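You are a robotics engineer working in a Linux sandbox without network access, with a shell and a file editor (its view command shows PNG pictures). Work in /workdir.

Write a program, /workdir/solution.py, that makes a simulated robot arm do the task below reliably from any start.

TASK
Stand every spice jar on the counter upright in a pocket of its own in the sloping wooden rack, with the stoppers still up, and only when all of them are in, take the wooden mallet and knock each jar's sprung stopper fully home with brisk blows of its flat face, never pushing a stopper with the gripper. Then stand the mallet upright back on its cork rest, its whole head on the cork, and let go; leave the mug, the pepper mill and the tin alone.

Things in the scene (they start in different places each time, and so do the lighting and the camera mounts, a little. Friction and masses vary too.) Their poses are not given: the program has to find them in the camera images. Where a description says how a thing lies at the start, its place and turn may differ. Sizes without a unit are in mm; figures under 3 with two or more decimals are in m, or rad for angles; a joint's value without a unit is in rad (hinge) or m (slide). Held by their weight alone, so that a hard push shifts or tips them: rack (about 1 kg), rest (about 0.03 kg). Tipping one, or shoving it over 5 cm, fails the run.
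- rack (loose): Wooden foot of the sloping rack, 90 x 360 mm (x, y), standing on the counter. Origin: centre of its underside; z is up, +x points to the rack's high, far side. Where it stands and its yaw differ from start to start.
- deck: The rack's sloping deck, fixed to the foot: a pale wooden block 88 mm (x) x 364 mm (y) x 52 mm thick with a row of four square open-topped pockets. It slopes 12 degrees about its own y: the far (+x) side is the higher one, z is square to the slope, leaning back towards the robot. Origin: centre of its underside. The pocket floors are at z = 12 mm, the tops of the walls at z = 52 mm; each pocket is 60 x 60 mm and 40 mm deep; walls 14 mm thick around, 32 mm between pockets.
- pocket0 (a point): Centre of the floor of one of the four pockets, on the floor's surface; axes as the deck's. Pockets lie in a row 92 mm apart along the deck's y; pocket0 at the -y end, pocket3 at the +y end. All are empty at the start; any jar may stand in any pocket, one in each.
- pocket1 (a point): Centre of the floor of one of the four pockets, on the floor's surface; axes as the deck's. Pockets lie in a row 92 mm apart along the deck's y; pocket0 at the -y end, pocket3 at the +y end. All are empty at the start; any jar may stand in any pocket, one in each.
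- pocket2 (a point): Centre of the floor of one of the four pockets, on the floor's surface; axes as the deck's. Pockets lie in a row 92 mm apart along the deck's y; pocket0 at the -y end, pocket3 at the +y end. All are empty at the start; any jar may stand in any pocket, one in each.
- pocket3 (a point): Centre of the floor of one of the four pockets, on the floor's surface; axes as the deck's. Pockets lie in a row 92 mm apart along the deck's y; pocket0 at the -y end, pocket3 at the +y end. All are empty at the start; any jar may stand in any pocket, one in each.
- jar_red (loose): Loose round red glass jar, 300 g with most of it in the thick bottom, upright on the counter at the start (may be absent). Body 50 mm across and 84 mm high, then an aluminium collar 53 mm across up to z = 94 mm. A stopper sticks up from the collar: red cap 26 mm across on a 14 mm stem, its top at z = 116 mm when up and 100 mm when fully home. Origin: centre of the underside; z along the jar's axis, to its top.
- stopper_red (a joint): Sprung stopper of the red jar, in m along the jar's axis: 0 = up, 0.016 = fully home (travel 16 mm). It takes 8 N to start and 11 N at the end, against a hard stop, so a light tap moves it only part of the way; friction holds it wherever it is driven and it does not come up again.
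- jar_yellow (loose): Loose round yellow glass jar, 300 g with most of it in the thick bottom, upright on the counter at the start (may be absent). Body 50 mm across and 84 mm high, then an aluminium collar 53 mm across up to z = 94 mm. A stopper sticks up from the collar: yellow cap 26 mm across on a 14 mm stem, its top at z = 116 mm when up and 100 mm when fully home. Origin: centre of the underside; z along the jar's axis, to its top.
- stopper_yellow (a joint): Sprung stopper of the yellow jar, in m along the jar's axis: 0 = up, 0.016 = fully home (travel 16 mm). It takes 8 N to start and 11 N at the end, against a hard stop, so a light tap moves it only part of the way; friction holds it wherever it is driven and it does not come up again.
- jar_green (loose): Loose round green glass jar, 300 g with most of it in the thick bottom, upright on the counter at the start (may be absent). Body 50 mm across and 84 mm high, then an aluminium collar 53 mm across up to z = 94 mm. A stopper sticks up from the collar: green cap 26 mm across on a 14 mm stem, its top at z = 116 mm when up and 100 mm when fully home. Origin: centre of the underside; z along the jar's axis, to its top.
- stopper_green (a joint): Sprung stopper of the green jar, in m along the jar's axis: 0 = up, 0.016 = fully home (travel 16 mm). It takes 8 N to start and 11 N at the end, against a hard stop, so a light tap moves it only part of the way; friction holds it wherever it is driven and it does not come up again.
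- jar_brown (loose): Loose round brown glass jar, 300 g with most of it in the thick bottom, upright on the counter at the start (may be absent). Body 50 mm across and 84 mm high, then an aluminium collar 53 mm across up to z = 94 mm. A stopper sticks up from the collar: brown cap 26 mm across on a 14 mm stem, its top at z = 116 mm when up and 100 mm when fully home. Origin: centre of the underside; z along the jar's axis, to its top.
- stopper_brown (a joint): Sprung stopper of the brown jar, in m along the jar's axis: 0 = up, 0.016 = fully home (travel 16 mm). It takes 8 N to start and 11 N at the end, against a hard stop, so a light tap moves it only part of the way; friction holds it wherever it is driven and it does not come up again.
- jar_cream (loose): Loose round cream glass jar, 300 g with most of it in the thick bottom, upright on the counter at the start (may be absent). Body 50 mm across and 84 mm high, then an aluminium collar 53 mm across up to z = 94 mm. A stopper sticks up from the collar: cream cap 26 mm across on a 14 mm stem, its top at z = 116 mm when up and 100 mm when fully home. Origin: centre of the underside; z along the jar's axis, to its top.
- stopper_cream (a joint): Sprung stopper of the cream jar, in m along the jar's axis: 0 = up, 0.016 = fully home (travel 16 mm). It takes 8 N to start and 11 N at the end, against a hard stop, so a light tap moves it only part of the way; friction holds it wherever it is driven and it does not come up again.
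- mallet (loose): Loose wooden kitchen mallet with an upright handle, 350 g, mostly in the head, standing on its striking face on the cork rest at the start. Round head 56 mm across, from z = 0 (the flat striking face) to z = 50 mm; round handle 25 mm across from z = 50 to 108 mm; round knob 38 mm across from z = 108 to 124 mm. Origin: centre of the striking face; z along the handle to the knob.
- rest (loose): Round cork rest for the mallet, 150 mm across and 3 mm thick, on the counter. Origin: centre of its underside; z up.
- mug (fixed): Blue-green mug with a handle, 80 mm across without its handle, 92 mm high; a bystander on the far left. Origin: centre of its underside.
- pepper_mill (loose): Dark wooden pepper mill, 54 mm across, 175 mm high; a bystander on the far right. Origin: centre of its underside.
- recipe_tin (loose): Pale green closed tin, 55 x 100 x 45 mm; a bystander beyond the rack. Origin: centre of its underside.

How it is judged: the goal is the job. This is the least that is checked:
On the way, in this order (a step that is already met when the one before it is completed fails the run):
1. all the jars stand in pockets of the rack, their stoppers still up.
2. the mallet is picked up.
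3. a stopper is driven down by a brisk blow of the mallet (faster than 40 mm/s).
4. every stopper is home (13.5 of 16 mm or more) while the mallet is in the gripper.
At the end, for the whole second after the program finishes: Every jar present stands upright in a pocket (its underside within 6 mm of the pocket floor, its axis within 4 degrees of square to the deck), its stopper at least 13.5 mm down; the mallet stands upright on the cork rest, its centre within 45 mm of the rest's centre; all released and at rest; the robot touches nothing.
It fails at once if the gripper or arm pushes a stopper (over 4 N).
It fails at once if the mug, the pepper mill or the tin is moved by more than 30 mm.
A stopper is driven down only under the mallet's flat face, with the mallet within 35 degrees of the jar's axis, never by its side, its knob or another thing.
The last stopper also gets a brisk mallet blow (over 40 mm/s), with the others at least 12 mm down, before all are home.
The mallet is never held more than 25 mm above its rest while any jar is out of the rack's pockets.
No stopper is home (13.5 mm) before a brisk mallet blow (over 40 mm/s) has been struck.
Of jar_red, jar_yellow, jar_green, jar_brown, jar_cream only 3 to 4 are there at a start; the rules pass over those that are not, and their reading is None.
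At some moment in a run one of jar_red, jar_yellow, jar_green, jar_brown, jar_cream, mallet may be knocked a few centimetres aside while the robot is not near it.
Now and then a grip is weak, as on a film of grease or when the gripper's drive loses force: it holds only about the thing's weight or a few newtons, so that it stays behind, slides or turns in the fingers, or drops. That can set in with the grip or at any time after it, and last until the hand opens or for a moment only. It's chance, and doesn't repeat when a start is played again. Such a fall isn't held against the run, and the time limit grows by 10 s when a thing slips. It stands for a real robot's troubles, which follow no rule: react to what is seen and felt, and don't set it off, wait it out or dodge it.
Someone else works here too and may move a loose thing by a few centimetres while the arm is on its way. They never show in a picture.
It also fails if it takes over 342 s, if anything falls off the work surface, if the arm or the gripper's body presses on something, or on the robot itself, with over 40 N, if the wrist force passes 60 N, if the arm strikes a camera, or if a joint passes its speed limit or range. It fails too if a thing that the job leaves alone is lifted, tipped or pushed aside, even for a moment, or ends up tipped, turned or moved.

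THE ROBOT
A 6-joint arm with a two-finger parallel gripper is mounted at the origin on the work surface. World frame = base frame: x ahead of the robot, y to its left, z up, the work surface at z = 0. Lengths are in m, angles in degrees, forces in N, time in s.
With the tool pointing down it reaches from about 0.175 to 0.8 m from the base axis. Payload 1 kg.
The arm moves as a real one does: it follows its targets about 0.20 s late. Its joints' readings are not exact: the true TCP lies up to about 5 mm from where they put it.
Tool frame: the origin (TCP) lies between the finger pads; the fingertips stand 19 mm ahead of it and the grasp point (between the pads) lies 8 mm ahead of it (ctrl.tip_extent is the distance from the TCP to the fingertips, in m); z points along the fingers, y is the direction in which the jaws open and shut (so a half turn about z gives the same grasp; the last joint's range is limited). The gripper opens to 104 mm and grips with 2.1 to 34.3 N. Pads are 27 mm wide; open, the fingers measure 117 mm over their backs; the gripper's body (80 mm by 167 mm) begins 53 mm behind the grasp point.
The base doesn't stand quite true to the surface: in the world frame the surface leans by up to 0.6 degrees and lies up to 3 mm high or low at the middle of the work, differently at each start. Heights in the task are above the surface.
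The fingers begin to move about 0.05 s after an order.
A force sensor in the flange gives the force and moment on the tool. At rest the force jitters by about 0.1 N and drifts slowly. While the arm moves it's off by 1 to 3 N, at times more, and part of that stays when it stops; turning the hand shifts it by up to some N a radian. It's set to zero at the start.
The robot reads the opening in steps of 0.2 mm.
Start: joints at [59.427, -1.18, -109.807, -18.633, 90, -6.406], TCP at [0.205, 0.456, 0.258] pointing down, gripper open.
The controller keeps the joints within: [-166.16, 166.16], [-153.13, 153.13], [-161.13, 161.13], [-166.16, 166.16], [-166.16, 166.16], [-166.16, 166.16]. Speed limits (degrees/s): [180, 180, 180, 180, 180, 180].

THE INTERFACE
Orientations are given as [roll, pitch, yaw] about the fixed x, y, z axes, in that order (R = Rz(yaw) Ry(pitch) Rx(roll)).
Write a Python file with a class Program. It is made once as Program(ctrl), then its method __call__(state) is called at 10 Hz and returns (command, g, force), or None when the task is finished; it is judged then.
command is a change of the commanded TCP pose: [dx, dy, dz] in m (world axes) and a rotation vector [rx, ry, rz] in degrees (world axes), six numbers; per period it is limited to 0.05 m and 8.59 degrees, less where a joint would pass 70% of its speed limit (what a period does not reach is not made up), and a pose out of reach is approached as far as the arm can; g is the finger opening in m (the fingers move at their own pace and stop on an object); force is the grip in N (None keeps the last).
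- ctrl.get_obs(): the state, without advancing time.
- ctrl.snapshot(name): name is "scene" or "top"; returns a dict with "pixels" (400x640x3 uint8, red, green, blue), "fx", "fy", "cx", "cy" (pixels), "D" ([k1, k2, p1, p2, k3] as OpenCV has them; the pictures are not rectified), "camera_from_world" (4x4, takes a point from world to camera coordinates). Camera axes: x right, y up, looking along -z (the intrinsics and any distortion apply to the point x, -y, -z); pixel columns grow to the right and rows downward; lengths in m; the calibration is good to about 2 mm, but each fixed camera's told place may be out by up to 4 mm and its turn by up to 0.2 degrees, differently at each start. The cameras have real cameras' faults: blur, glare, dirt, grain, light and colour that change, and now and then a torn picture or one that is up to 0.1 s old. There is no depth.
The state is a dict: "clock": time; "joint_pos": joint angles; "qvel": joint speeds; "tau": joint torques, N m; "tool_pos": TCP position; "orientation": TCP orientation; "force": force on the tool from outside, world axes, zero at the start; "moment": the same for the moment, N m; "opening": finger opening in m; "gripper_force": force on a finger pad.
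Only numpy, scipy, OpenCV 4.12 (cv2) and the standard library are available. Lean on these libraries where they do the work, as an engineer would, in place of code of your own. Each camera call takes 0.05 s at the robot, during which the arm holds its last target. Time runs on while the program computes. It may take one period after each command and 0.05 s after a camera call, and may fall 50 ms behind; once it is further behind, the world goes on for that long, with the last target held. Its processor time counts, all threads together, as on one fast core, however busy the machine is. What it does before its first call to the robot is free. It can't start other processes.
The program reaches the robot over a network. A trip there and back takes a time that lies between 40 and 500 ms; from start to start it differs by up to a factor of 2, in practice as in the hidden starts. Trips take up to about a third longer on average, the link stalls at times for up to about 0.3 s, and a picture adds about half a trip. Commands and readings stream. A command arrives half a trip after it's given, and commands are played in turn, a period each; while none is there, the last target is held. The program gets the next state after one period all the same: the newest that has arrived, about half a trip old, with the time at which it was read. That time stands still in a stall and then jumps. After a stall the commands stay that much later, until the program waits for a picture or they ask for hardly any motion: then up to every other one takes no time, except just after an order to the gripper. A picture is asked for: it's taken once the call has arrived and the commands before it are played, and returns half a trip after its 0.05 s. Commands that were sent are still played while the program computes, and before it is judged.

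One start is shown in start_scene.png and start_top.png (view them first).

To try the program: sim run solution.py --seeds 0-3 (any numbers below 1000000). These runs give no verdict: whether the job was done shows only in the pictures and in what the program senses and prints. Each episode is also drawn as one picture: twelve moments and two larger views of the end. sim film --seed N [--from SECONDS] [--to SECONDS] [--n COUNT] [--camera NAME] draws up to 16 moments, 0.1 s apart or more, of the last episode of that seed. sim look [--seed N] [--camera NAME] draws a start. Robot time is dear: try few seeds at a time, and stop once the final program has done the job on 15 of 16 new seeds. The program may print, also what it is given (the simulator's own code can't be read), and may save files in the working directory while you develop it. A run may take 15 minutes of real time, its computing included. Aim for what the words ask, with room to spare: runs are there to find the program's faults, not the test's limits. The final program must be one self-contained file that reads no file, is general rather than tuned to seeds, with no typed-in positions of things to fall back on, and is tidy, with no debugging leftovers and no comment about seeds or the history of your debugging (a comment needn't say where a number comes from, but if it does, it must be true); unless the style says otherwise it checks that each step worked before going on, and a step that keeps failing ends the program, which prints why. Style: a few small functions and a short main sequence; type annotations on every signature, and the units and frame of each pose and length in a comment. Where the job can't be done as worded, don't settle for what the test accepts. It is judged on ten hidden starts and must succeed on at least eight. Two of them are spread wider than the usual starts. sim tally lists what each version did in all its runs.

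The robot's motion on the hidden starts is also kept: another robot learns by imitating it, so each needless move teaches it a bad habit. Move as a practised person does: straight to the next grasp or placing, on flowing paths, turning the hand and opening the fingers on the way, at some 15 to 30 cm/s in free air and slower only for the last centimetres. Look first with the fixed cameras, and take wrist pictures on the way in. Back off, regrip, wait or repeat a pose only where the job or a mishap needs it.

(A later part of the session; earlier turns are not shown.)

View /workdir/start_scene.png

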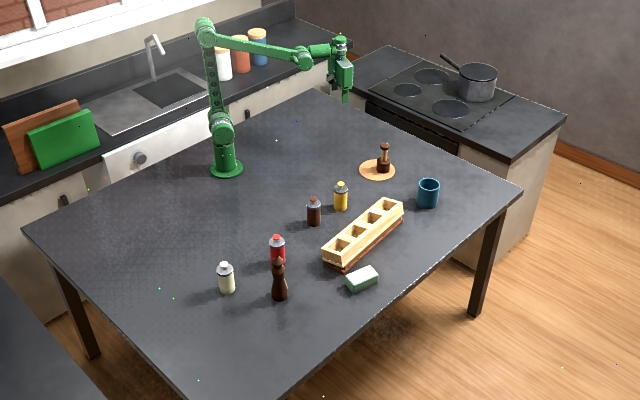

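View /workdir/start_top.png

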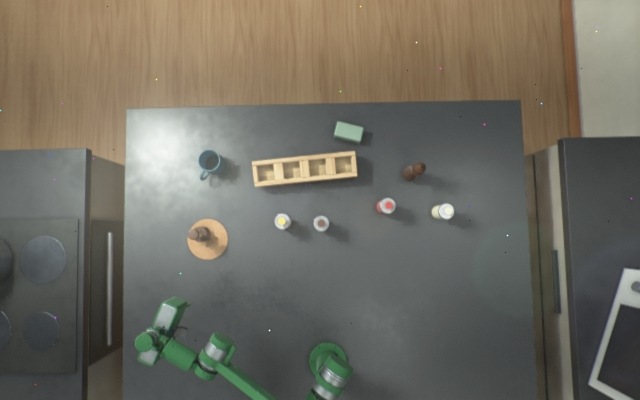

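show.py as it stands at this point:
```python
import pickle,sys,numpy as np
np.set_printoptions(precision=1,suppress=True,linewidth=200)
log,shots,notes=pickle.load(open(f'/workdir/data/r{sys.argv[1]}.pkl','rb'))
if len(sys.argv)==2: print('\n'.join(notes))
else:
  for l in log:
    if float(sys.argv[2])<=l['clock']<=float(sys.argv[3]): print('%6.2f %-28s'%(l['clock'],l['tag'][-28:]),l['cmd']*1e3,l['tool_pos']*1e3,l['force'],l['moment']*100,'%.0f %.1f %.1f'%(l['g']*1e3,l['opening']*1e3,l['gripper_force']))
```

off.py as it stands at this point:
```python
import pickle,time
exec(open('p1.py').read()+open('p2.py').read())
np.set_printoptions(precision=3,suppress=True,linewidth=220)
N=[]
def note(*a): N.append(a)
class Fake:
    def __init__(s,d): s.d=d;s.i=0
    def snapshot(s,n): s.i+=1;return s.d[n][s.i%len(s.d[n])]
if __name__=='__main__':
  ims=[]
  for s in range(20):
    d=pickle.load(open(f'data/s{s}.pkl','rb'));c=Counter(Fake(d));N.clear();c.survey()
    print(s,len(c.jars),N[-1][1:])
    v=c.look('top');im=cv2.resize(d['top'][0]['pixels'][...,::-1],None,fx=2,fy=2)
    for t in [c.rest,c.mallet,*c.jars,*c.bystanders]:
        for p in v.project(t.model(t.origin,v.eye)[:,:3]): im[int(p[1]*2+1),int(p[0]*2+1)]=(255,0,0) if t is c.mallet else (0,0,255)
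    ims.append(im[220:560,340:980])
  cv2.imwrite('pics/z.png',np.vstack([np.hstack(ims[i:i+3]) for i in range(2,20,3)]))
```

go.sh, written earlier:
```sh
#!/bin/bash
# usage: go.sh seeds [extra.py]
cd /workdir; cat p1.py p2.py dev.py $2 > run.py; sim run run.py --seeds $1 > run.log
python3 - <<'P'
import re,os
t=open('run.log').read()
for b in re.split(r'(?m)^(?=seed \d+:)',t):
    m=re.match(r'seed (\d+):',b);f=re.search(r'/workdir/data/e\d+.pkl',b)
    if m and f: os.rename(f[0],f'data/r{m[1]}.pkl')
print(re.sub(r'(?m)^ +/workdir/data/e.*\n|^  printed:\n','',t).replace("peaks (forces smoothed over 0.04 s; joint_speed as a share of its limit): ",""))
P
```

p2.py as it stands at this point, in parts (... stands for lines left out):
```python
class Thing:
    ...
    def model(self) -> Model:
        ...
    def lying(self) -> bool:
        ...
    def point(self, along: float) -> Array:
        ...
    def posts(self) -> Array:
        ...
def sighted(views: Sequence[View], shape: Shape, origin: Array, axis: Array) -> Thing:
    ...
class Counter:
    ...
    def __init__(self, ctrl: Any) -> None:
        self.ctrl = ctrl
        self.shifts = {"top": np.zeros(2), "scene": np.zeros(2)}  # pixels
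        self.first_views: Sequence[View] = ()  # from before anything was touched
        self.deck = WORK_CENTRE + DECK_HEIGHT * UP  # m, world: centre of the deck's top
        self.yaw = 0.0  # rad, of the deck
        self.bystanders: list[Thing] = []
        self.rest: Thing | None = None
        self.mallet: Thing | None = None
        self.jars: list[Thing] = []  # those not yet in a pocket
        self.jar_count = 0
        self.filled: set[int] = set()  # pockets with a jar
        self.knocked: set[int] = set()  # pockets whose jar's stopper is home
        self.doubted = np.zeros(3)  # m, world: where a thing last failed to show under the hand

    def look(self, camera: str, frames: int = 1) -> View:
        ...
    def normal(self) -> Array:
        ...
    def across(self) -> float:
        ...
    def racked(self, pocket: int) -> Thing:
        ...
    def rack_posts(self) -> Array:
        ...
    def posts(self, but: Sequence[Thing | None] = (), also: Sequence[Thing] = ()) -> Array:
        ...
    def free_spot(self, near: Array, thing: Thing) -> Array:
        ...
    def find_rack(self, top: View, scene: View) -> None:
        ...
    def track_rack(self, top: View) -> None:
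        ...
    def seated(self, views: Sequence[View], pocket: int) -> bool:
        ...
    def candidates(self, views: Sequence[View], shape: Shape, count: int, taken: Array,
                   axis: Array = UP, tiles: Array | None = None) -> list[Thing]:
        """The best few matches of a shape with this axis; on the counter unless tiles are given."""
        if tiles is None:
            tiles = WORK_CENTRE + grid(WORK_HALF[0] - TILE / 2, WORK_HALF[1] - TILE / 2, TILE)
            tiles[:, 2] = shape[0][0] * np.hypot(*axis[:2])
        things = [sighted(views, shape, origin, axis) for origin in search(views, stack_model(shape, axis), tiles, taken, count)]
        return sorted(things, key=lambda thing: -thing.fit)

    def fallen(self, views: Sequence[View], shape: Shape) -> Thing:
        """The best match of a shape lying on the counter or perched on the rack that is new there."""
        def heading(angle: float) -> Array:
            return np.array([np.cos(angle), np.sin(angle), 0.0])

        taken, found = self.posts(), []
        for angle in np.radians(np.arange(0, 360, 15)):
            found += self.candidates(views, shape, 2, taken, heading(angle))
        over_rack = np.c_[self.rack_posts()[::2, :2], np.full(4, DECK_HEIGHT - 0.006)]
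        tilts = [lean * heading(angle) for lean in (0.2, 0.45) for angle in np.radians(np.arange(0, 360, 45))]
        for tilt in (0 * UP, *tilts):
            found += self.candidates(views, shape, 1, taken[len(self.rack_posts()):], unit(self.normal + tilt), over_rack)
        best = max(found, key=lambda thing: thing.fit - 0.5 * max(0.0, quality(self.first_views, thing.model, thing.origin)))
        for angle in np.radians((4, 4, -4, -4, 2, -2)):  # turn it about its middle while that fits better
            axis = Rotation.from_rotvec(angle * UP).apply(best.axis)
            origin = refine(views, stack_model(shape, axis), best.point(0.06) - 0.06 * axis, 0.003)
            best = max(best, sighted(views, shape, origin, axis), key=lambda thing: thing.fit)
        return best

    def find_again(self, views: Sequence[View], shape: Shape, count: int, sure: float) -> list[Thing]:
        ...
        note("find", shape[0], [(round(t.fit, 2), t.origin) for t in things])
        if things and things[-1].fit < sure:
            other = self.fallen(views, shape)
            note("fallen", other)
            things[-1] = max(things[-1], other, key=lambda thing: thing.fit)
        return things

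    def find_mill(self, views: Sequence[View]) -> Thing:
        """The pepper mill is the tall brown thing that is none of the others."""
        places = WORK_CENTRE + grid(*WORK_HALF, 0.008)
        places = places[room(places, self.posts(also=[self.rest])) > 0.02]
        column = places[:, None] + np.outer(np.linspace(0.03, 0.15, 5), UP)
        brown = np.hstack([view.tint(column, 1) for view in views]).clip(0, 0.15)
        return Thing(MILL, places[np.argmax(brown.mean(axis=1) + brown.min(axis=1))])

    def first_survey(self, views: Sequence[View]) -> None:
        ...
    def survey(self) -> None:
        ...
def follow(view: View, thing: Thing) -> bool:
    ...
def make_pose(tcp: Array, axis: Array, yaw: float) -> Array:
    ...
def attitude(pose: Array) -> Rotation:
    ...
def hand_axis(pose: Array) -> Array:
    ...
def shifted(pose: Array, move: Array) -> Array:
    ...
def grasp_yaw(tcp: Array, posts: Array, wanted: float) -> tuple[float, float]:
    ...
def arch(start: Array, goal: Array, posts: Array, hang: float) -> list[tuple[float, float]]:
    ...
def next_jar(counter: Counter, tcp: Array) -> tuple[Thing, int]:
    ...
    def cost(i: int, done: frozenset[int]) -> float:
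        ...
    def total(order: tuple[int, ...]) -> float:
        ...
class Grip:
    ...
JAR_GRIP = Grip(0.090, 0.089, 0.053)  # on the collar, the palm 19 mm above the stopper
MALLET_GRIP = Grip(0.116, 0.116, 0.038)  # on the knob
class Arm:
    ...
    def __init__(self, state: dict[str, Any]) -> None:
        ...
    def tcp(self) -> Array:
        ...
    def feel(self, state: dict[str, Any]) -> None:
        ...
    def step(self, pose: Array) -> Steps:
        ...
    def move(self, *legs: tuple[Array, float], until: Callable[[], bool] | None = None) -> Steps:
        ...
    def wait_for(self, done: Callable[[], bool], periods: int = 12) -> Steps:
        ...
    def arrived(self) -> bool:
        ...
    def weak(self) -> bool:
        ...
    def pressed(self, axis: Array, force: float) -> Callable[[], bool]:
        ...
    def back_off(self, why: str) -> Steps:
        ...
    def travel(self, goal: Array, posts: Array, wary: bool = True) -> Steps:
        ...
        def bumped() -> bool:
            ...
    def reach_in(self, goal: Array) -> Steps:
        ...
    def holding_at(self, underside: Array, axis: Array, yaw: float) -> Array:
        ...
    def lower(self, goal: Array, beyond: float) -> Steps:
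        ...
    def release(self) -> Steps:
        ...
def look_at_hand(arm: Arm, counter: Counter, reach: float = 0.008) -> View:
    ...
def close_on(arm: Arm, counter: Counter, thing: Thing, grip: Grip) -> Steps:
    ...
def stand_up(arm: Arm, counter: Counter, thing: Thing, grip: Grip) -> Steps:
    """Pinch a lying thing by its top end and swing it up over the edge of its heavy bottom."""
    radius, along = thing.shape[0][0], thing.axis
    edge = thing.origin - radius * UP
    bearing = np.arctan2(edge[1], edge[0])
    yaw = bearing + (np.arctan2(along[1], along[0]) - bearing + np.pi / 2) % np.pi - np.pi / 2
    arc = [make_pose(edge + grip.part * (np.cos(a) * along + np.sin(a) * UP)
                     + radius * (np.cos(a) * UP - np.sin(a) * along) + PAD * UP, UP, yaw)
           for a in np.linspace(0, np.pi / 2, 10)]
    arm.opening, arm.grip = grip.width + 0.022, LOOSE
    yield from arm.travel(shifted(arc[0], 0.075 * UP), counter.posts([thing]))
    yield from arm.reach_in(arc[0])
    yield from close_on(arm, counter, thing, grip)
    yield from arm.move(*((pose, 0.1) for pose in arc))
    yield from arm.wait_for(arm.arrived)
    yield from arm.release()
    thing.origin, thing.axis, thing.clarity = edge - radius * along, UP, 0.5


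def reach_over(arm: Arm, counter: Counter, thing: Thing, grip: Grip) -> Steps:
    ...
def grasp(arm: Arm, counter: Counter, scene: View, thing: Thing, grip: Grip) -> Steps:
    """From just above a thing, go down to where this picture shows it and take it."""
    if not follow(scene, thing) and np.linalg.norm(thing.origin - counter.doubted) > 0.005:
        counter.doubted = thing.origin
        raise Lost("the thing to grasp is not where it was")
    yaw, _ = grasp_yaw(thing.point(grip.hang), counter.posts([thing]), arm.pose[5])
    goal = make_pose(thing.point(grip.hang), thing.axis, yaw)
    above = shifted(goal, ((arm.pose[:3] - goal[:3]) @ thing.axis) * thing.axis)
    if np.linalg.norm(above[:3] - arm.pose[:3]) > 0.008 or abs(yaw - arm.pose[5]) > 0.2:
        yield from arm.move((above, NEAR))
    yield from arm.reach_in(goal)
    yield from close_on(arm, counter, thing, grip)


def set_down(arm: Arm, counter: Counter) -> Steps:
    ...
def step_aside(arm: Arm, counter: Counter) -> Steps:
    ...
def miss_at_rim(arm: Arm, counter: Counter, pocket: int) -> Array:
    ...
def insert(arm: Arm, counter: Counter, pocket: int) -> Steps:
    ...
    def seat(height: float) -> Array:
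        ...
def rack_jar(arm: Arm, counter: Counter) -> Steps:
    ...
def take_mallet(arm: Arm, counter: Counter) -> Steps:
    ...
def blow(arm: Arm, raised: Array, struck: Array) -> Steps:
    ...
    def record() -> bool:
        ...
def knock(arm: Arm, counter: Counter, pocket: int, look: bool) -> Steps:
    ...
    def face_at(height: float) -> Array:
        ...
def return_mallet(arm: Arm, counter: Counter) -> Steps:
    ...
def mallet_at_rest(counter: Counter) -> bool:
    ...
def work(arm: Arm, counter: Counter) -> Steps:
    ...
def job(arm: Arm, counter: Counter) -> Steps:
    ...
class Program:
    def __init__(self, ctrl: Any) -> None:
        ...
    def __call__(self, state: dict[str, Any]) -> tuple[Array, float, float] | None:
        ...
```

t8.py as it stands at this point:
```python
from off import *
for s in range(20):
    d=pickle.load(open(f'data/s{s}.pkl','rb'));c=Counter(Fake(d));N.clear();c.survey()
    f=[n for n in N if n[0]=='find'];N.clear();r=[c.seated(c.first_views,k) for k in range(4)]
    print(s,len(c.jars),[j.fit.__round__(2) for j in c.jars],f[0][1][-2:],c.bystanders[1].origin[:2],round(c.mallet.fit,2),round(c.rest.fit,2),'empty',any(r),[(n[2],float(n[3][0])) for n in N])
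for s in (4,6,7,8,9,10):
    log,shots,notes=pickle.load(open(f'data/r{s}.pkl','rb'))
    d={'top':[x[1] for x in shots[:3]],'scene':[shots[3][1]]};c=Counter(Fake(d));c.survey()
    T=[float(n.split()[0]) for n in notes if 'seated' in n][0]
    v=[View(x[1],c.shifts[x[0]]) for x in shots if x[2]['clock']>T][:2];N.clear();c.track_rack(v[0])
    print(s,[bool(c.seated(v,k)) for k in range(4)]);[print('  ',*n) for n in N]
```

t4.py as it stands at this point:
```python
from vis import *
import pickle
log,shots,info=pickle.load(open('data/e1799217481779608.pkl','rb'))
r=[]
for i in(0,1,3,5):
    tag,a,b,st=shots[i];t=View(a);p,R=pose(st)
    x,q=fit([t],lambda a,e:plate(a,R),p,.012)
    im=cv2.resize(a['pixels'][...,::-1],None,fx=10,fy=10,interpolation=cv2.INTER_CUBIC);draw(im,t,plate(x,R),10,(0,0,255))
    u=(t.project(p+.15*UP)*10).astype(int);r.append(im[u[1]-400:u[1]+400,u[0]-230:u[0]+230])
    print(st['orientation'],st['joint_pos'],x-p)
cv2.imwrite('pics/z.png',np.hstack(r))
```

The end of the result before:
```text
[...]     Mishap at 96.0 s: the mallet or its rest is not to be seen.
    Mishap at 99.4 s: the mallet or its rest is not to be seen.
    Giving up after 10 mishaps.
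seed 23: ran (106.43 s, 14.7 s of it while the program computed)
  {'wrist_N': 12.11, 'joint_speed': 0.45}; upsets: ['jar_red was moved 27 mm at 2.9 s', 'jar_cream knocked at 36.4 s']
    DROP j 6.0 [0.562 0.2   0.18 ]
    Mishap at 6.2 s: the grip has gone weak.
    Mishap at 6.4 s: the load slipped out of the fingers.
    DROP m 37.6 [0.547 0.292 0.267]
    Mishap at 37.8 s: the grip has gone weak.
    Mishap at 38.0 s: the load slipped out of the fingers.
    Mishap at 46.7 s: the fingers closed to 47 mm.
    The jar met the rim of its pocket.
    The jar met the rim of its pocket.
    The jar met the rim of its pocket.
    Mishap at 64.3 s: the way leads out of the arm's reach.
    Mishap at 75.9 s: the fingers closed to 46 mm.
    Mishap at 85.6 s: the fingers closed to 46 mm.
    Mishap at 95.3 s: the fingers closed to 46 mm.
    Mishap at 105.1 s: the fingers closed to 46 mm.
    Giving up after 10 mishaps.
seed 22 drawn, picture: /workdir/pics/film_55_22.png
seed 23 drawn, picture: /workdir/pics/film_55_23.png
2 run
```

```bash
cd /workdir && python3 show.py 22 | grep -v -E "plate|covered|seated" | cut -c1-260; python3 show.py 23 | grep -v -E "plate|locate" | cut -c1-260| sed -n '1,90p'
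```

View /workdir/pics/film_55_22.png

View /workdir/pics/film_55_23.png

```text
0.0 find [(0.82, 0), (0.76, 2), (0.73, 2), (0.69, 4), (0.47, 5)]
0.0 locate True [-1. -1.  0.] [-0.991 -0.988  0.026]
5.2 locate True [-1.  -1.5  0. ] [ 1.64  -0.2    1.599]
5.5 closed 0.052204999999999994 33.99955529719591
5.5 offset [ 0.299 -0.    91.599]
7.2 locate True [-0.5 -1.5  0. ] [ 1.21  -0.429  1.373]
7.2 rack [-0.5 -0.5  0. ] 0.0 0.003
9.8 find (0.025, 0.0, 0.084) [(0.82, array([ 0.552, -0.248,  0.001])), (0.76, array([ 0.461, -0.334,  0.004])), (0.73, array([ 0.452, -0.094,  0.002])), (0.23, array([0.81 , 0.021, 0.005]))]
9.8 fallen False Thing(shape=((0.025, 0.0, 0.084), (0.0265, 0.084, 0.094), (0.013, 0.11, 0.116)), origin=array([0.601, 0.149, 0.025]), axis=array([-0.998, -0.07 ,  0.   ]), fit=0.42187100648880005, clarity=0.2896036207675934)
9.8 find (0.028, 0.0, 0.05) [(0.55, array([0.546, 0.409, 0.001]))]
9.8 locate True [-2. -1.  0.] [-2.19   0.79  -1.467]
15.6 locate True [-1.5 -2.   0. ] [ 0.363 -1.497  0.153]
15.9 closed 0.052204999999999994 34.00006452575326
15.9 offset [ 1.516 -0.    90.153]
17.9 locate True [-0.5 -1.5  0. ] [ 0.933  0.14  -0.225]
17.9 rack [0.  0.5 0. ] 0.0 0.002
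19.9 lower [0.081 1.366 1.385] [-2.443 -1.254  1.92 ]
23.6 locate True [-0.5 -1.5  0. ] [0.497 0.139 0.275]
23.9 closed 0.052795999999999996 7.0000264048576355
23.9 offset [88.494  0.     8.275]
28.0 follow (0.025, 0.0, 0.084) 0.5 -0.07 0.28 [ 14.01 -29.01   0.  ]
30.4 find (0.025, 0.0, 0.084) [(0.83, array([ 0.552, -0.248,  0.001])), (0.76, array([ 0.461, -0.334,  0.004])), (0.4, array([0.617, 0.151, 0.002]))]
30.4 fallen False Thing(shape=((0.025, 0.0, 0.084), (0.0265, 0.084, 0.094), (0.013, 0.11, 0.116)), origin=array([0.825, 0.087, 0.033]), axis=array([-0.105, -0.995,  0.   ]), fit=0.5480780601501465, clarity=0.4060930609703064)
30.4 find (0.028, 0.0, 0.05) [(0.56, array([0.546, 0.409, 0.001]))]
30.4 locate True [-2. -1.  0.] [-1.783  1.219 -0.177]
36.7 locate True [-1.5 -2.5  0. ] [ 0.33  -1.793  0.284]
37.0 closed 0.052204999999999994 33.999968147836626
37.0 offset [ 1.775 -0.    90.284]
39.0 locate True [-1. -2.  0.] [ 0.5   -0.595 -0.135]
39.0 rack [0. 0. 0.] 0.0 0.0
41.0 lower [0.712 1.984 1.022] [-4.252 -0.267  3.162]
44.8 locate True [-2. -3.  0.] [-0.885  0.252  0.129]
45.1 closed 0.052204999999999994 34.000501153059304
45.1 offset [-0.21   0.    90.129]
45.9 lower [-0.652  0.148  0.834] [-0.792  0.49  -0.724]
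46.5 locate True [-2.  -2.5  0. ] [ 0.316  0.764 -0.775]
46.9 closed 0.052204999999999994 33.9999936777167
46.9 offset [-0.987 -0.    89.188]
49.0 locate True [-1. -3.  0.] [ 0.371 -1.565  0.51 ]
49.0 rack [1.5 0.5 0. ] 0.25 0.02
50.9 lower [0.277 0.762 3.645] [-2.01  -0.265  0.521]
53.9 find (0.025, 0.0, 0.084) [(0.4, array([0.617, 0.151, 0.001]))]
53.9 fallen False Thing(shape=((0.025, 0.0, 0.084), (0.0265, 0.084, 0.094), (0.013, 0.11, 0.116)), origin=array([ 0.291, -0.065,  0.018]), axis=array([-0.999, -0.035,  0.   ]), fit=0.3802565038204193, clarity=0.1400204449892044)
53.9 find (0.028, 0.0, 0.05) [(0.55, array([0.546, 0.409, 0.001]))]
53.9 locate True [-2.  -1.5  0. ] [-0.644  2.437 -0.013]
60.2 locate True [-0.5 -2.   0. ] [ 1.741 -0.897  0.318]
60.5 closed 0.052204999999999994 33.999924659729004
60.5 offset [-1.767 -0.    90.318]
62.6 locate True [-1.5 -3.   0. ] [-2.642 -0.555 -0.498]
62.6 rack [-0.5  0.   0. ] 0.25 0.001
64.5 lower [1.712 0.352 2.674] [-2.477 -0.613  2.506]
66.4 rack [ 1.  -0.5  0. ] -0.5 0.01
68.0 locate True [-3.5 -0.5  0. ] [-0.521  2.537  0.445]
68.3 closed 0.03743 33.87161046266556
68.3 offset [ -2.522   0.    116.445]
72.4 find (0.025, 0.0, 0.084) []
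72.4 find (0.028, 0.0, 0.05) [(0.27, array([0.238, 0.096, 0.008]))]
72.4 fallen False Thing(shape=((0.028, 0.0, 0.05), (0.0125, 0.05, 0.108), (0.019, 0.108, 0.124)), origin=array([0.626, 0.228, 0.036]), axis=array([-0.883,  0.469,  0.   ]), fit=0.3029666841030121, clarity=0.17626585066318512)
72.4 locate True [-2.  -1.5  0. ] [ 1.433 -1.073 -0.265]
78.9 locate True [-0.5 -1.5  0. ] [ 1.817 -0.288  0.292]
79.2 closed 0.036445 6.850813259370625
79.2 offset [114.26    0.      8.292]
82.0 find (0.025, 0.0, 0.084) []
82.0 find (0.028, 0.0, 0.05) [(0.25, array([ 0.819,  0.022, -0.008]))]
82.0 fallen False Thing(shape=((0.028, 0.0, 0.05), (0.0125, 0.05, 0.108), (0.019, 0.108, 0.124)), origin=array([0.635, 0.231, 0.025]), axis=array([-0.899,  0.438,  0.   ]), fit=0.34278079867362976, clarity=0.2364504635334015)
82.0 locate True [-2.  -0.5  0. ] [-1.823  1.297 -0.298]
88.1 locate True [-0.5 -1.   0. ] [ 1.579 -0.333  0.309]
88.4 closed 0.038021 6.999991536140442
88.4 offset [114.435   0.      8.309]
93.3 rack [ 1. -1.  0.] -0.5 0.025
93.3 follow (0.028, 0.0, 0.05) 0.5 0.14 0.17 [-6.66  3.67  0.  ]
96.0 find (0.025, 0.0, 0.084) []
96.0 find (0.028, 0.0, 0.05) [(0.31, array([ 0.644,  0.231, -0.004]))]
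96.0 fallen False Thing(shape=((0.028, 0.0, 0.05), (0.0125, 0.05, 0.108), (0.019, 0.108, 0.124)), origin=array([0.673, 0.255, 0.033]), axis=array([-0., -1.,  0.]), fit=0.24522137641906738, clarity=0.23500624299049377)
99.4 find (0.025, 0.0, 0.084) []
99.4 find (0.028, 0.0, 0.05) [(0.32, array([ 0.644,  0.231, -0.004]))]
99.4 fallen False Thing(shape=((0.028, 0.0, 0.05), (0.0125, 0.05, 0.108), (0.019, 0.108, 0.124)), origin=array([0.673, 0.255, 0.033]), axis=array([-0., -1.,  0.]), fit=0.24355854094028473, clarity=0.232923686504364)
0.0 find [(0.8, 2), (0.79, -1), (0.76, 1), (0.68, 2), (0.4, 4)]
3.3 follow (0.025, 0.0, 0.084) 0.66 -0.14 0.58 [23.   15.67  0.  ]
4.9 closed 0.052204999999999994 33.99982724804431
4.9 offset [-0.14   0.    91.854]
8.6 seated 0 0.2 0.32
8.6 covered 0 1.0
8.6 seated 1 0.09 0.24
8.6 covered 1 1.01
8.6 seated 2 0.11 0.2
8.6 covered 2 1.0
8.6 seated 3 0.32 0.3
8.6 covered 3 0.5
8.6 find (0.025, 0.0, 0.084) [(0.77, array([0.501, 0.076, 0.001])), (0.76, array([ 0.506, -0.411,  0.001])), (0.67, array([ 0.485, -0.041,  0.001]))]
8.6 find (0.028, 0.0, 0.05) [(0.54, array([0.488, 0.397, 0.002]))]
12.7 closed 0.052204999999999994 34.000082064885646
12.7 offset [ 0.841 -0.    90.32 ]
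14.7 rack [0. 0. 0.] 0.25 0.001
16.5 lower [0.061 0.357 2.231] [-3.972  1.063  2.066]
19.9 closed 0.052204999999999994 34.00023937225342
19.9 offset [-0.397  0.    90.478]
21.9 rack [0. 0. 0.] -0.25 0.003
23.8 lower [1.159 0.26  2.382] [-4.655  1.66   7.251]
27.9 closed 0.052204999999999994 33.997284304350615
27.9 offset [ 1.295  0.    90.666]
30.2 rack [2.  0.5 0. ] 0.5 0.017
32.0 lower [0.254 1.055 1.17 ] [-5.003  1.892  5.532]
34.6 rack [ 1.  -0.5  0. ] 0.5 -0.005
34.6 seated 0 0.7 0.49
34.6 covered 0 0.06
34.6 seated 1 0.63 0.42
34.6 covered 1 0.04
34.6 seated 2 0.73 0.55
34.6 covered 2 0.11
34.6 seated 3 0.3 0.31
34.6 covered 3 0.54
36.3 closed 0.037232999999999995 33.94805671647191
36.3 offset [ -3.871  -0.    115.313]
40.1 seated 0 0.7 0.53
40.1 covered 0 0.11
40.1 seated 1 0.6 0.44
40.1 covered 1 0.09
40.1 seated 2 0.67 0.5
40.1 covered 2 0.15
40.1 seated 3 0.23 0.29
40.1 covered 3 0.51
40.1 find (0.025, 0.0, 0.084) [(0.28, array([0.411, 0.214, 0.004]))]
40.1 covered 3 0.51
40.1 fallen True Thing(shape=((0.025, 0.0, 0.084), (0.0265, 0.084, 0.094), (0.013, 0.11, 0.116)), origin=array([ 0.613, -0.092,  0.066]), axis=array([-0.415,  0.35 ,  0.84 ]), fit=0.37224769592285156, clarity=0.10382220149040222)
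40.1 find (0.028, 0.0, 0.05) [(0.28, array([0.413, 0.213, 0.002]))]
40.1 fallen False Thing(shape=((0.028, 0.0, 0.05), (0.0125, 0.05, 0.108), (0.019, 0.108, 0.124)), origin=array([0.432, 0.25 , 0.026]), axis=array([-0.995,  0.105,  0.   ]), fit=0.46963295340538025, clarity=0.5044736266136169)
44.8 follow (0.028, 0.0, 0.05) 0.5 0.36 0.39 [1.67 0.   0.  ]
46.7 closed 0.046886 29.679032521817135
48.8 seated 0 0.71 0.54
48.8 covered 0 0.13
48.8 seated 1 0.58 0.44
48.8 covered 1 0.09
48.8 seated 2 0.67 0.49
48.8 covered 2 0.18
48.8 seated 3 0.25 0.29
48.8 covered 3 0.52
48.8 find (0.025, 0.0, 0.084) [(0.26, array([ 0.249, -0.063, -0.008]))]
48.8 covered 3 0.52
48.8 fallen True Thing(shape=((0.025, 0.0, 0.084), (0.0265, 0.084, 0.094), (0.013, 0.11, 0.116)), origin=array([ 0.615, -0.094,  0.061]), axis=array([-0.403,  0.363,  0.84 ]), fit=0.3886253237724304, clarity=0.15514780580997467)
48.8 find (0.028, 0.0, 0.05) [(0.29, array([0.412, 0.214, 0.002]))]
48.8 fallen False Thing(shape=((0.028, 0.0, 0.05), (0.0125, 0.05, 0.108), (0.019, 0.108, 0.124)), origin=array([0.432, 0.253, 0.025]), axis=array([-0.998,  0.07 ,  0.   ]), fit=0.4824376702308655, clarity=0.530895471572876)
53.1 follow (0.028, 0.0, 0.05) 0.53 0.31 0.31 [-1.   -0.67  0.  ]
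54.8 closed 0.053584 32.63104856014252
54.8 offset [ 0.374 -0.    88.881]
57.2 rack [18.5  4.   0. ] -5.25 0.378
58.6 lower [-9.38   1.224 46.97 ] [-6.321  0.946  3.26 ]
58.8 side [ 0.195  0.981 -0.014]
59.4 rack [20.  -1.5  0. ] -10.0 0.384
61.0 lower [-10.407   3.126  51.579] [-3.612  0.588 -0.468]
61.2 side [0.638 0.768 0.054]
61.9 rack [18.  -3.5  0. ] -9.25 0.381
63.5 lower [-8.006  4.221 48.61 ] [-3.854  0.089  1.985]
63.7 side [ 0.104  0.989 -0.1  ]
64.3 rack [18.5 -3.   0. ] -8.75 0.371
65.9 lower [ 2.623 -0.229 14.168] [-0.712 -0.496  5.225]
68.8 seated 0 0.28 0.29
68.8 covered 0 1.06
68.8 seated 1 0.57 0.38
68.8 covered 1 0.03
68.8 seated 2 0.63 0.44
68.8 covered 2 0.03
68.8 seated 3 0.2 0.22
68.8 covered 3 0.46
68.8 find (0.025, 0.0, 0.084) [(0.56, array([0.652, 0.207, 0.003])), (0.28, array([ 0.801,  0.016, -0.004]))]
68.8 covered 0 1.06
68.8 covered 3 0.46
```

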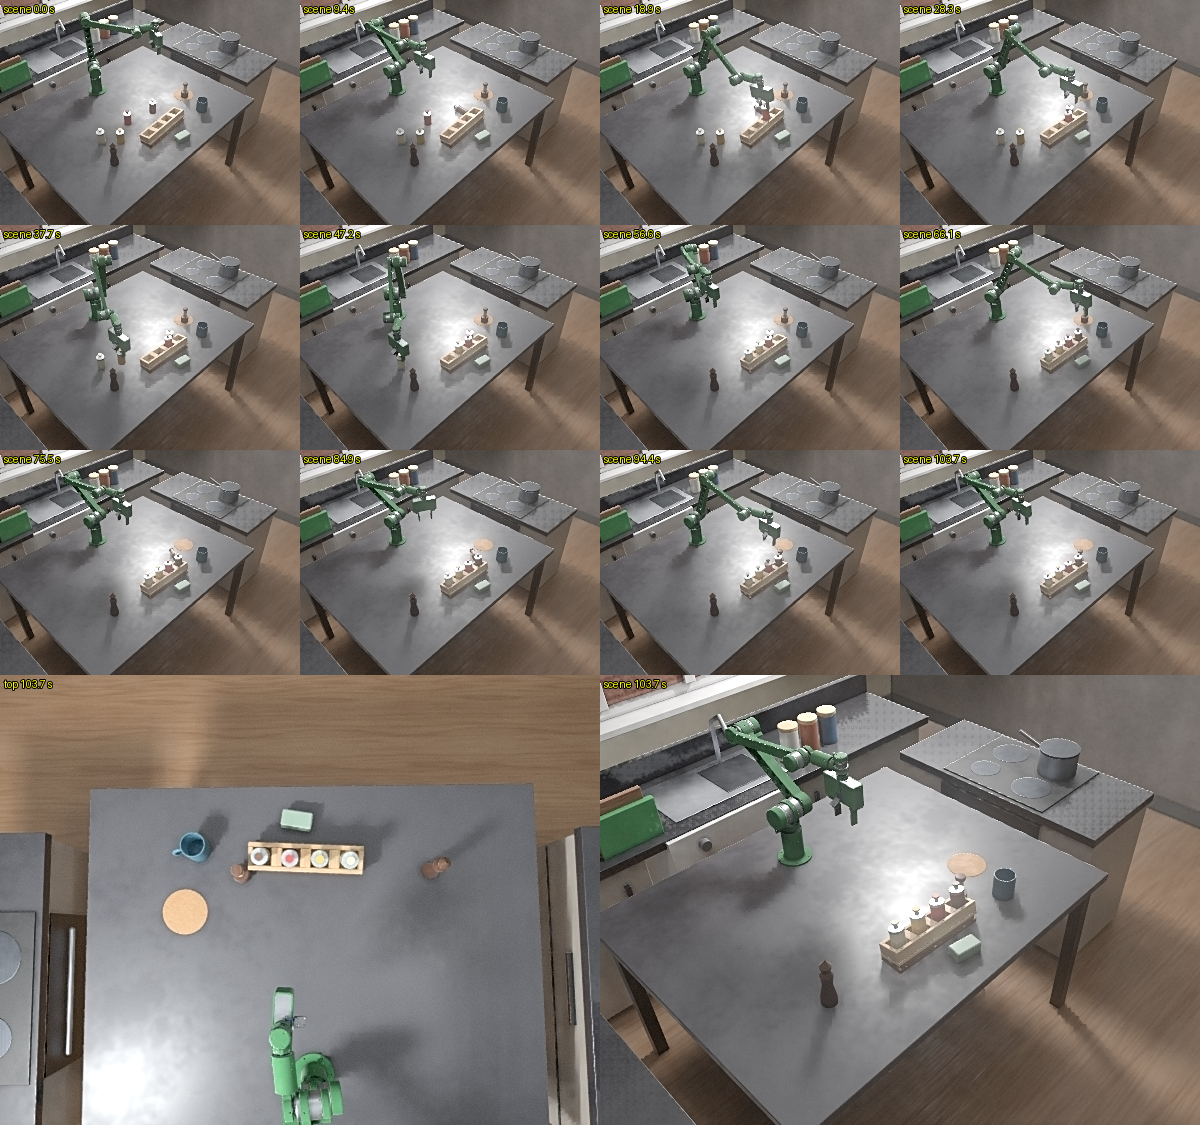

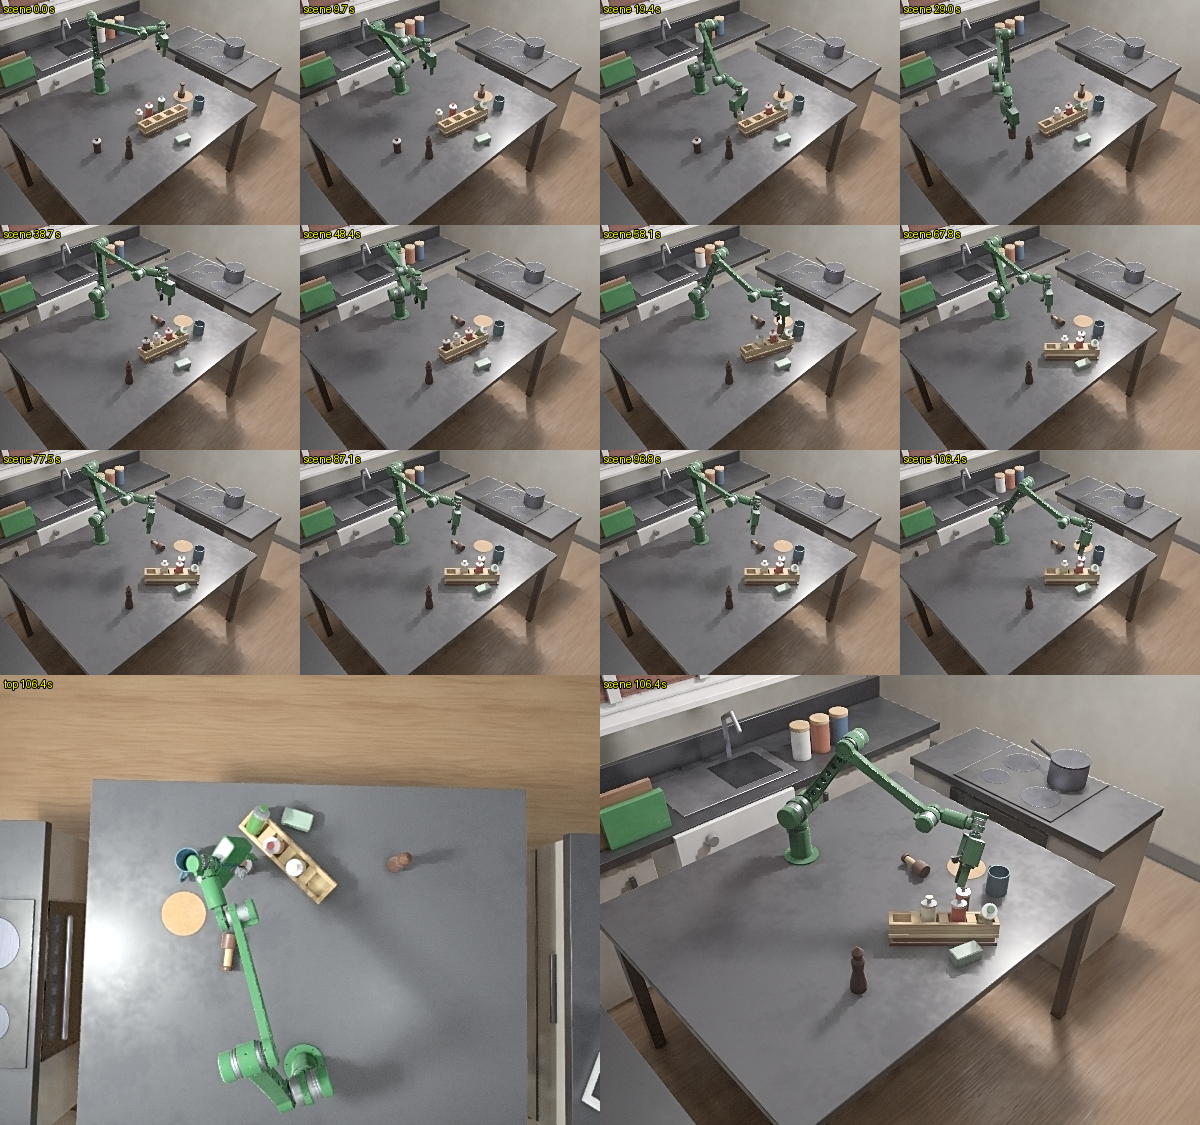

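```bash
cd /workdir && python3 - <<'P'
s=open('p2.py').read()
def rep(a,b):
    global s
    assert s.count(a)==1,a
    s=s.replace(a,b)
a=s.index('    def fallen(');b=s.index('    def find_mill(')
s=s[:a]+'''    def best_new(self, views: Sequence[View], found: Sequence[Thing]) -> Thing:
        """The best of these matches that was not there at the start, turned about its middle to fit."""
        best = max(found, key=lambda it: it.fit - (quality(self.first_views, it.model, it.origin) > 0.7 * it.fit))
        for angle in np.radians((4, 4, -4, -4, 2, -2)):
            axis = Rotation.from_rotvec(angle * UP).apply(best.axis)
            origin = refine(views, stack_model(best.shape, axis), best.point(0.06) - 0.06 * axis, 0.003)
            best = max(best, sighted(views, best.shape, origin, axis), key=lambda thing: thing.fit)
        return best

    def find_lying(self, views: Sequence[View], shape: Shape) -> Thing:
        """A thing that has fallen over on the counter."""
        taken = np.vstack([self.posts(), BASE_POST])
        return self.best_new(views, [it for axis in headings(24) for it in self.candidates(views, shape, 2, taken, axis)])

    def find_perched(self, views: Sequence[View], pocket: int) -> Thing:
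        """A jar that leans on a pocket's rim."""
        mouth, found = self.racked(pocket).point(POCKET_DEPTH), []
        for tilt in np.vstack([0 * UP, *(lean * headings(12) for lean in (0.2, 0.45, 0.7, 1.0))]):
            axis = unit(self.normal + tilt)
            found.append(sighted(views, JAR, refine(views, stack_model(JAR, axis), mouth, 0.021, 0.012), axis))
        return self.best_new(views, found)

    def find_again(self, views: Sequence[View], shape: Shape, count: int, sure: float) -> list[Thing]:
        """The `count` best matches that are good enough; one that is not `sure` may have fallen."""
        things = self.candidates(views, shape, count, self.posts())
        note("find", shape[0], [(round(t.fit, 2), t.origin) for t in things])
        if things and things[-1].fit < sure:
            blocked = [pocket for pocket in self.free_pockets if shape is JAR and self.covered(views[0], pocket)]
            other = self.find_perched(views, blocked[0]) if blocked else self.find_lying(views, shape)
            note("fallen", blocked, other)
            if blocked or other.fit > things[-1].fit + 0.03:
                things[-1] = other
        return [thing for thing in things if thing.fit > LEAST_REFIT]

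'''+s[b:]
rep('0.75 * LEAST_FIT','LEAST_REFIT')
rep('''        return self.covered(views[0], pocket) and down > max(0.28, raised - 0.03)
''','''        least = LEAST_REFIT if pocket in self.filled else LEAST_FIT
        return self.covered(views[0], pocket) and down > max(least, raised - 0.03)
''')
rep('''edge - radius * along, UP, 0.5
''','''edge - radius * along, UP, 0.5
    counter.trusted = thing.origin
''')
s=s.replace('counter.doubted','counter.trusted')
rep('''self.doubted = np.zeros(3)  # m, world: where a thing last failed to show under the hand''','''self.trusted = np.zeros(3)  # m, world: where a thing is grasped even if the scene camera misses it''')
open('p2.py','w').write(s)
s=open('p1.py').read()
rep('''TILE =''','''LEAST_REFIT = 0.28  # the same for a thing that is known to be there
TILE =''')
open('p1.py','w').write(s)
P
cat > t14.py <<'P'
from off import *
import time
ims=[]
for s,T in ((20,8.6),(20,69.8),(21,76),(22,9.8),(22,30.4),(22,53.9),(22,72.4),(22,96),(23,8.6),(23,40.1),(23,48.8)):
    log,shots,notes=pickle.load(open(f'data/r{s}.pkl','rb'))
    d={'top':[x[1] for x in shots[:3]],'scene':[shots[3][1]]};c=Counter(Fake(d));c.survey()
    S=[x for x in shots if x[2]['clock']>T][:4];c.ctrl=Fake({'top':[x[1] for x in S[:3]],'scene':[S[3][1]]})
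    N.clear();t=time.time()
    try:c.survey()
    except Mishap as e: print('LOST',e)
    print(s,T,round(time.time()-t,1),c.filled)
    for th in c.jars+[c.mallet]:
      if th and (th.fit<.6 and th.shape is JAR or th.fit<.45 or th.lying):
        print('   ',th.shape[0][0],th.origin,th.axis,round(th.fit,2))
        for w,x in zip((c.look('top'),c.look('scene')),(S[0],S[3])):
            im=cv2.resize(x[1]['pixels'][...,::-1],None,fx=6,fy=6,interpolation=cv2.INTER_CUBIC)
            for p in w.project(th.model(th.origin,w.eye)[:,:3]): cv2.circle(im,tuple(((p+.5)*6).astype(int)),2,(255,0,255),-1)
            u=(w.project(th.point(.06))*6).astype(int);ims.append(cv2.getRectSubPix(im,(260,260),tuple(map(float,u))))
ims+=[ims[0]*0]*(-len(ims)%6)
cv2.imwrite('pics/z.png',np.vstack([np.hstack(ims[i:i+6]) for i in range(0,len(ims),6)]))
P
python3 t14.py
```

View /workdir/pics/z.png

```text
20 8.6 1.9 set()
    0.025 [0.451 0.114 0.025] [1. 0. 0.] 0.49
20 69.8 2.0 {0, 1, 2, 3}
    0.028 [0.536 0.116 0.022] [-0.988  0.156  0.   ] 0.35
21 76 2.0 {0, 1, 3}
    0.028 [0.523 0.111 0.029] [-0.105 -0.995  0.   ] 0.44
22 9.8 1.9 set()
    0.025 [0.52  0.134 0.02 ] [ 0.998 -0.07   0.   ] 0.42
22 30.4 1.9 {2}
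    0.025 [0.617 0.151 0.002] [0. 0. 1.] 0.4
22 53.9 1.9 {0, 1, 2}
    0.025 [0.617 0.151 0.001] [0. 0. 1.] 0.4
22 72.4 2.0 {0, 1, 2, 3}
    0.028 [0.626 0.228 0.036] [-0.883  0.469  0.   ] 0.3
22 96 2.0 {0, 1, 2, 3}
    0.028 [ 0.644  0.231 -0.004] [0. 0. 1.] 0.31
23 8.6 0.5 set()
    0.025 [0.609 0.212 0.061] [ 0.628 -0.061  0.776] 0.47
23 40.1 2.1 {0, 1, 2}
    0.025 [0.623 0.232 0.069] [ 0.546 -0.328  0.771] 0.43
    0.028 [0.432 0.25  0.026] [-0.995  0.105  0.   ] 0.47
23 48.8 2.2 {0, 1, 2}
    0.025 [0.623 0.232 0.07 ] [ 0.545 -0.329  0.771] 0.44
    0.028 [0.432 0.253 0.025] [-0.998  0.07   0.   ] 0.48
```

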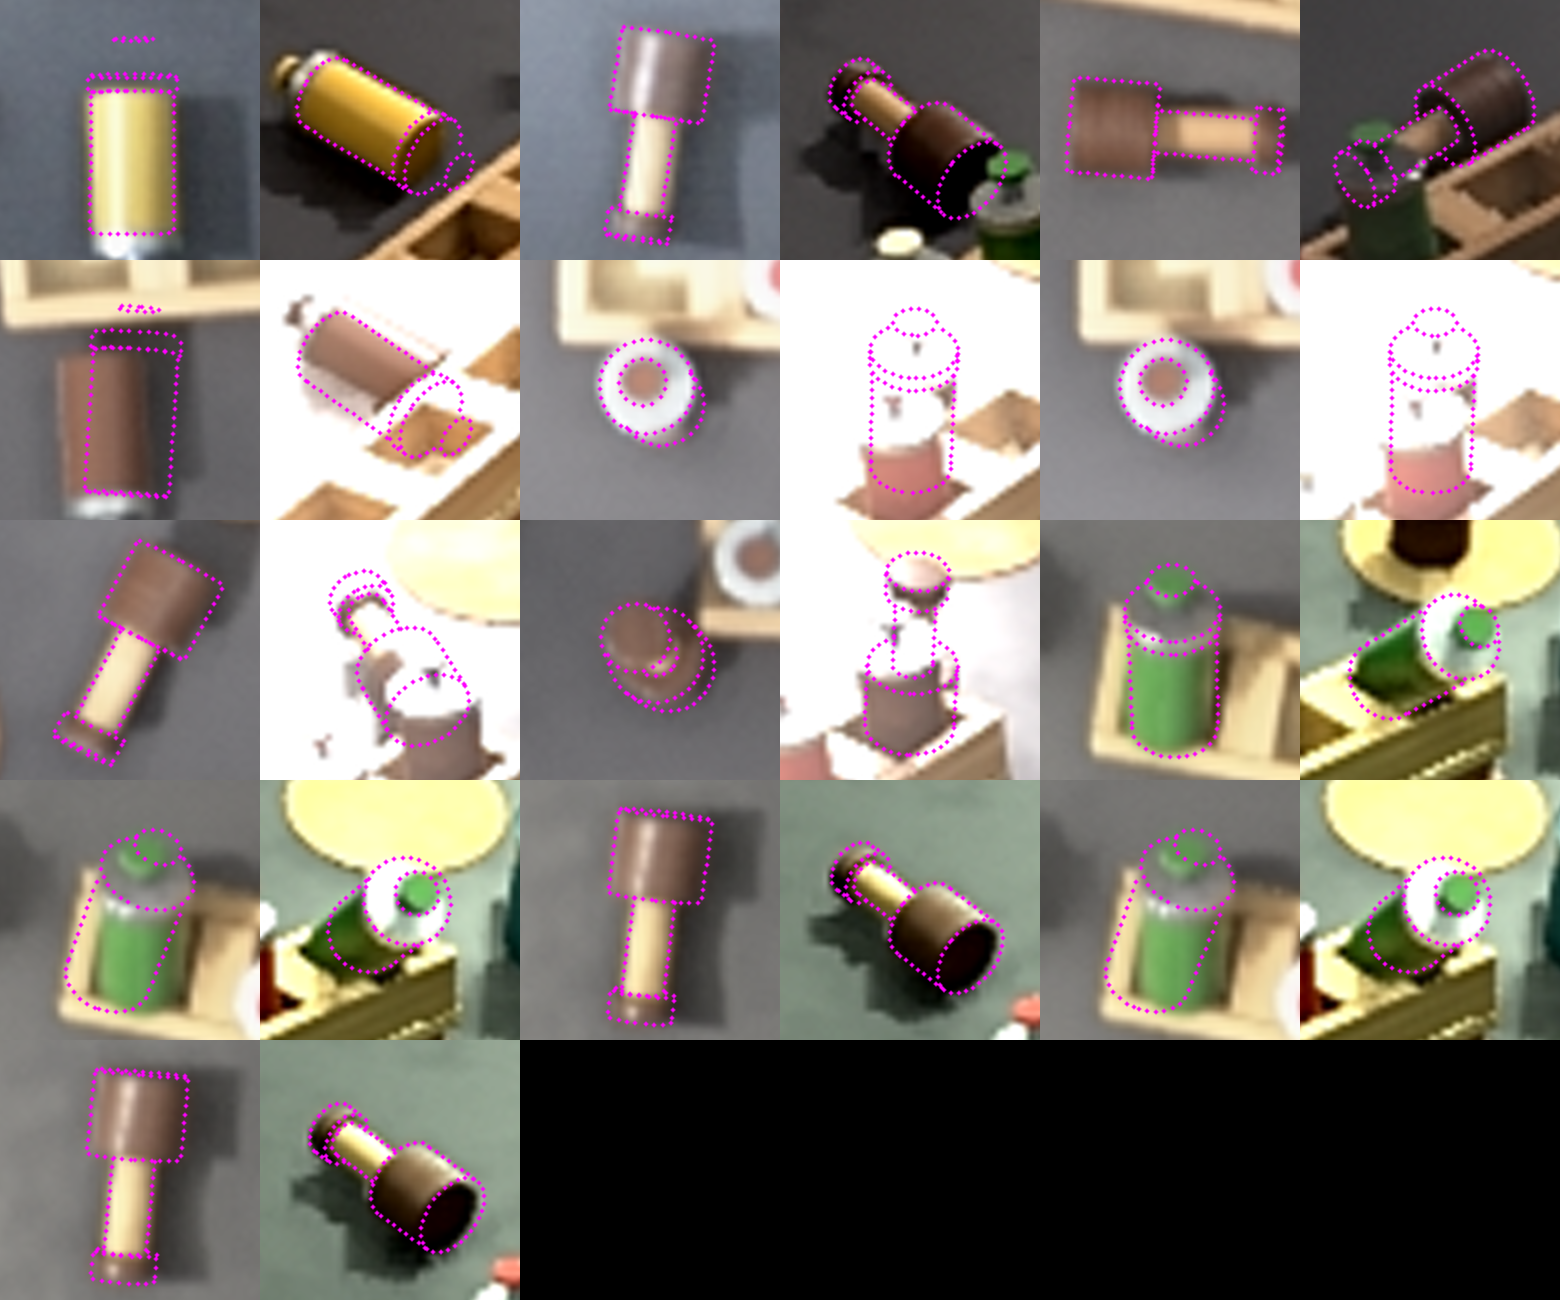

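```bash
cd /workdir && sed -i 's/thing.origin, thing.axis = thing.point(0.094), -along/thing.origin, thing.axis = thing.point(JAR[0][2]), -along/' p2.py && ./go.sh 20 drop.py; ./go.sh 23 drop.py
```

```text
seed 20: ran (85.26 s, 5.22 s of it while the program computed)
  {'wrist_N': 20.81, 'joint_speed': 0.44}; upsets: ['rack was moved 26 mm at 5.9 s']
    DROP j 5.9667 [0.534 0.14  0.168]
    Mishap at 6.2 s: the grip has gone weak.
    Mishap at 6.4 s: the load slipped out of the fingers.
    Mishap at 14.4 s: the jar lies the other way round.
    DROP m 53.8917 [0.573 0.219 0.258]
    Mishap at 54.1 s: the grip has gone weak.
    Mishap at 54.3 s: the load slipped out of the fingers.
    Done: the jars are racked, their stoppers home, and the mallet is on its rest.
seed 20 drawn, picture: /workdir/pics/film_56_20.png
1 run

seed 23: ran (78.58 s, 3.72 s of it while the program computed)
  {'wrist_N': 20.55, 'joint_speed': 0.69}; upsets: ['jar_red was moved 27 mm at 3.0 s', 'jar_cream knocked at 36.4 s']
    DROP j 6.0833 [0.562 0.201 0.18 ]
    Mishap at 6.3 s: the grip has gone weak.
    Mishap at 6.5 s: the load slipped out of the fingers.
    Mishap at 45.5 s: the grip has gone weak.
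    DROP m 48.5083 [0.554 0.288 0.263]
    Mishap at 48.7 s: the grip has gone weak.
    Mishap at 48.9 s: the load slipped out of the fingers.
    Done: the jars are racked, their stoppers home, and the mallet is on its rest.
seed 23 drawn, picture: /workdir/pics/film_57_23.png
1 run
```

```bash
cd /workdir && cat > t15.py <<'P'
from off import *
for s in (20,23):
    log,_,_=pickle.load(open(f'data/r{s}.pkl','rb'))
    out=[]
    for a,b in zip(log,log[4:]):
        if np.allclose(a['pose'][3:],b['pose'][3:]):
            e=(Rotation.from_euler('xyz',b['orientation'],degrees=True)*attitude(b['pose']).inv()).magnitude()
            out.append((round(b['clock']),round(np.degrees(e),1)))
    d={}
    for t,e in out: d[t//5*5]=min(d.get(t//5*5,9),e)
    print(s,d, [(round(l['clock'],1),l['tag'],np.round(l['qvel'])) for l in log if np.abs(l['qvel']).max()>100][:3])
P
python3 t15.py
cat > build.sh <<'P'
cd /workdir; cat p1.py p2.py | grep -v '^ *note(' > solution.py; awk 'length>120{print FILENAME": "FNR": "$0}' solution.py; python3 -m pyflakes solution.py
P
bash build.sh
```

```text
20 {0: np.float64(0.2), 5: np.float64(0.1), 10: np.float64(0.1), 15: np.float64(0.0), 20: np.float64(0.1), 25: np.float64(0.1), 30: np.float64(0.1), 35: np.float64(0.0), 40: np.float64(0.1), 45: np.float64(0.1), 50: np.float64(0.1), 55: np.float64(0.4), 60: np.float64(0.1), 65: np.float64(0.1), 70: np.float64(0.0), 75: np.float64(0.0), 80: np.float64(0.1)} []
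23 {0: np.float64(0.2), 5: np.float64(0.1), 10: np.float64(2.4), 15: np.float64(2.3), 20: np.float64(2.3), 25: np.float64(2.3), 30: np.float64(2.0), 35: np.float64(2.3), 40: np.float64(2.3), 45: np.float64(2.1), 50: np.float64(2.7), 55: np.float64(2.1), 60: np.float64(1.9), 65: np.float64(1.7), 70: np.float64(1.9), 75: np.float64(2.1)} [(12.0, 'work/rack_jar/pick_up/travel/move/step', array([  0.,  70., 110.,  60.,   5.,  -2.])), (12.1, 'work/rack_jar/pick_up/travel/move/step', array([  0.,  72., 119.,  65.,   4.,  -2.])), (12.2, 'work/rack_jar/pick_up/travel/move/step', array([  0.,  70., 123.,  65.,   3.,  -2.]))]
solution.py: 417:         things = [sighted(views, shape, origin, axis) for origin in search(views, stack_model(shape, axis), tiles, taken, count)]
solution.py: 432:         return self.best_new(views, [it for axis in headings(24) for it in self.candidates(views, shape, 2, taken, axis)])
solution.py: 821:     yield from arm.lower(goal, 0.04 if carried_off and thing is counter.mallet else 0.002)  # a blow may have driven it up
solution.py: 828:     yield from arm.travel(make_pose(0.25 * unit(arm.pose[:3] * (1, 1, 0)) + 0.26 * UP, UP, arm.pose[5]), counter.posts())
```

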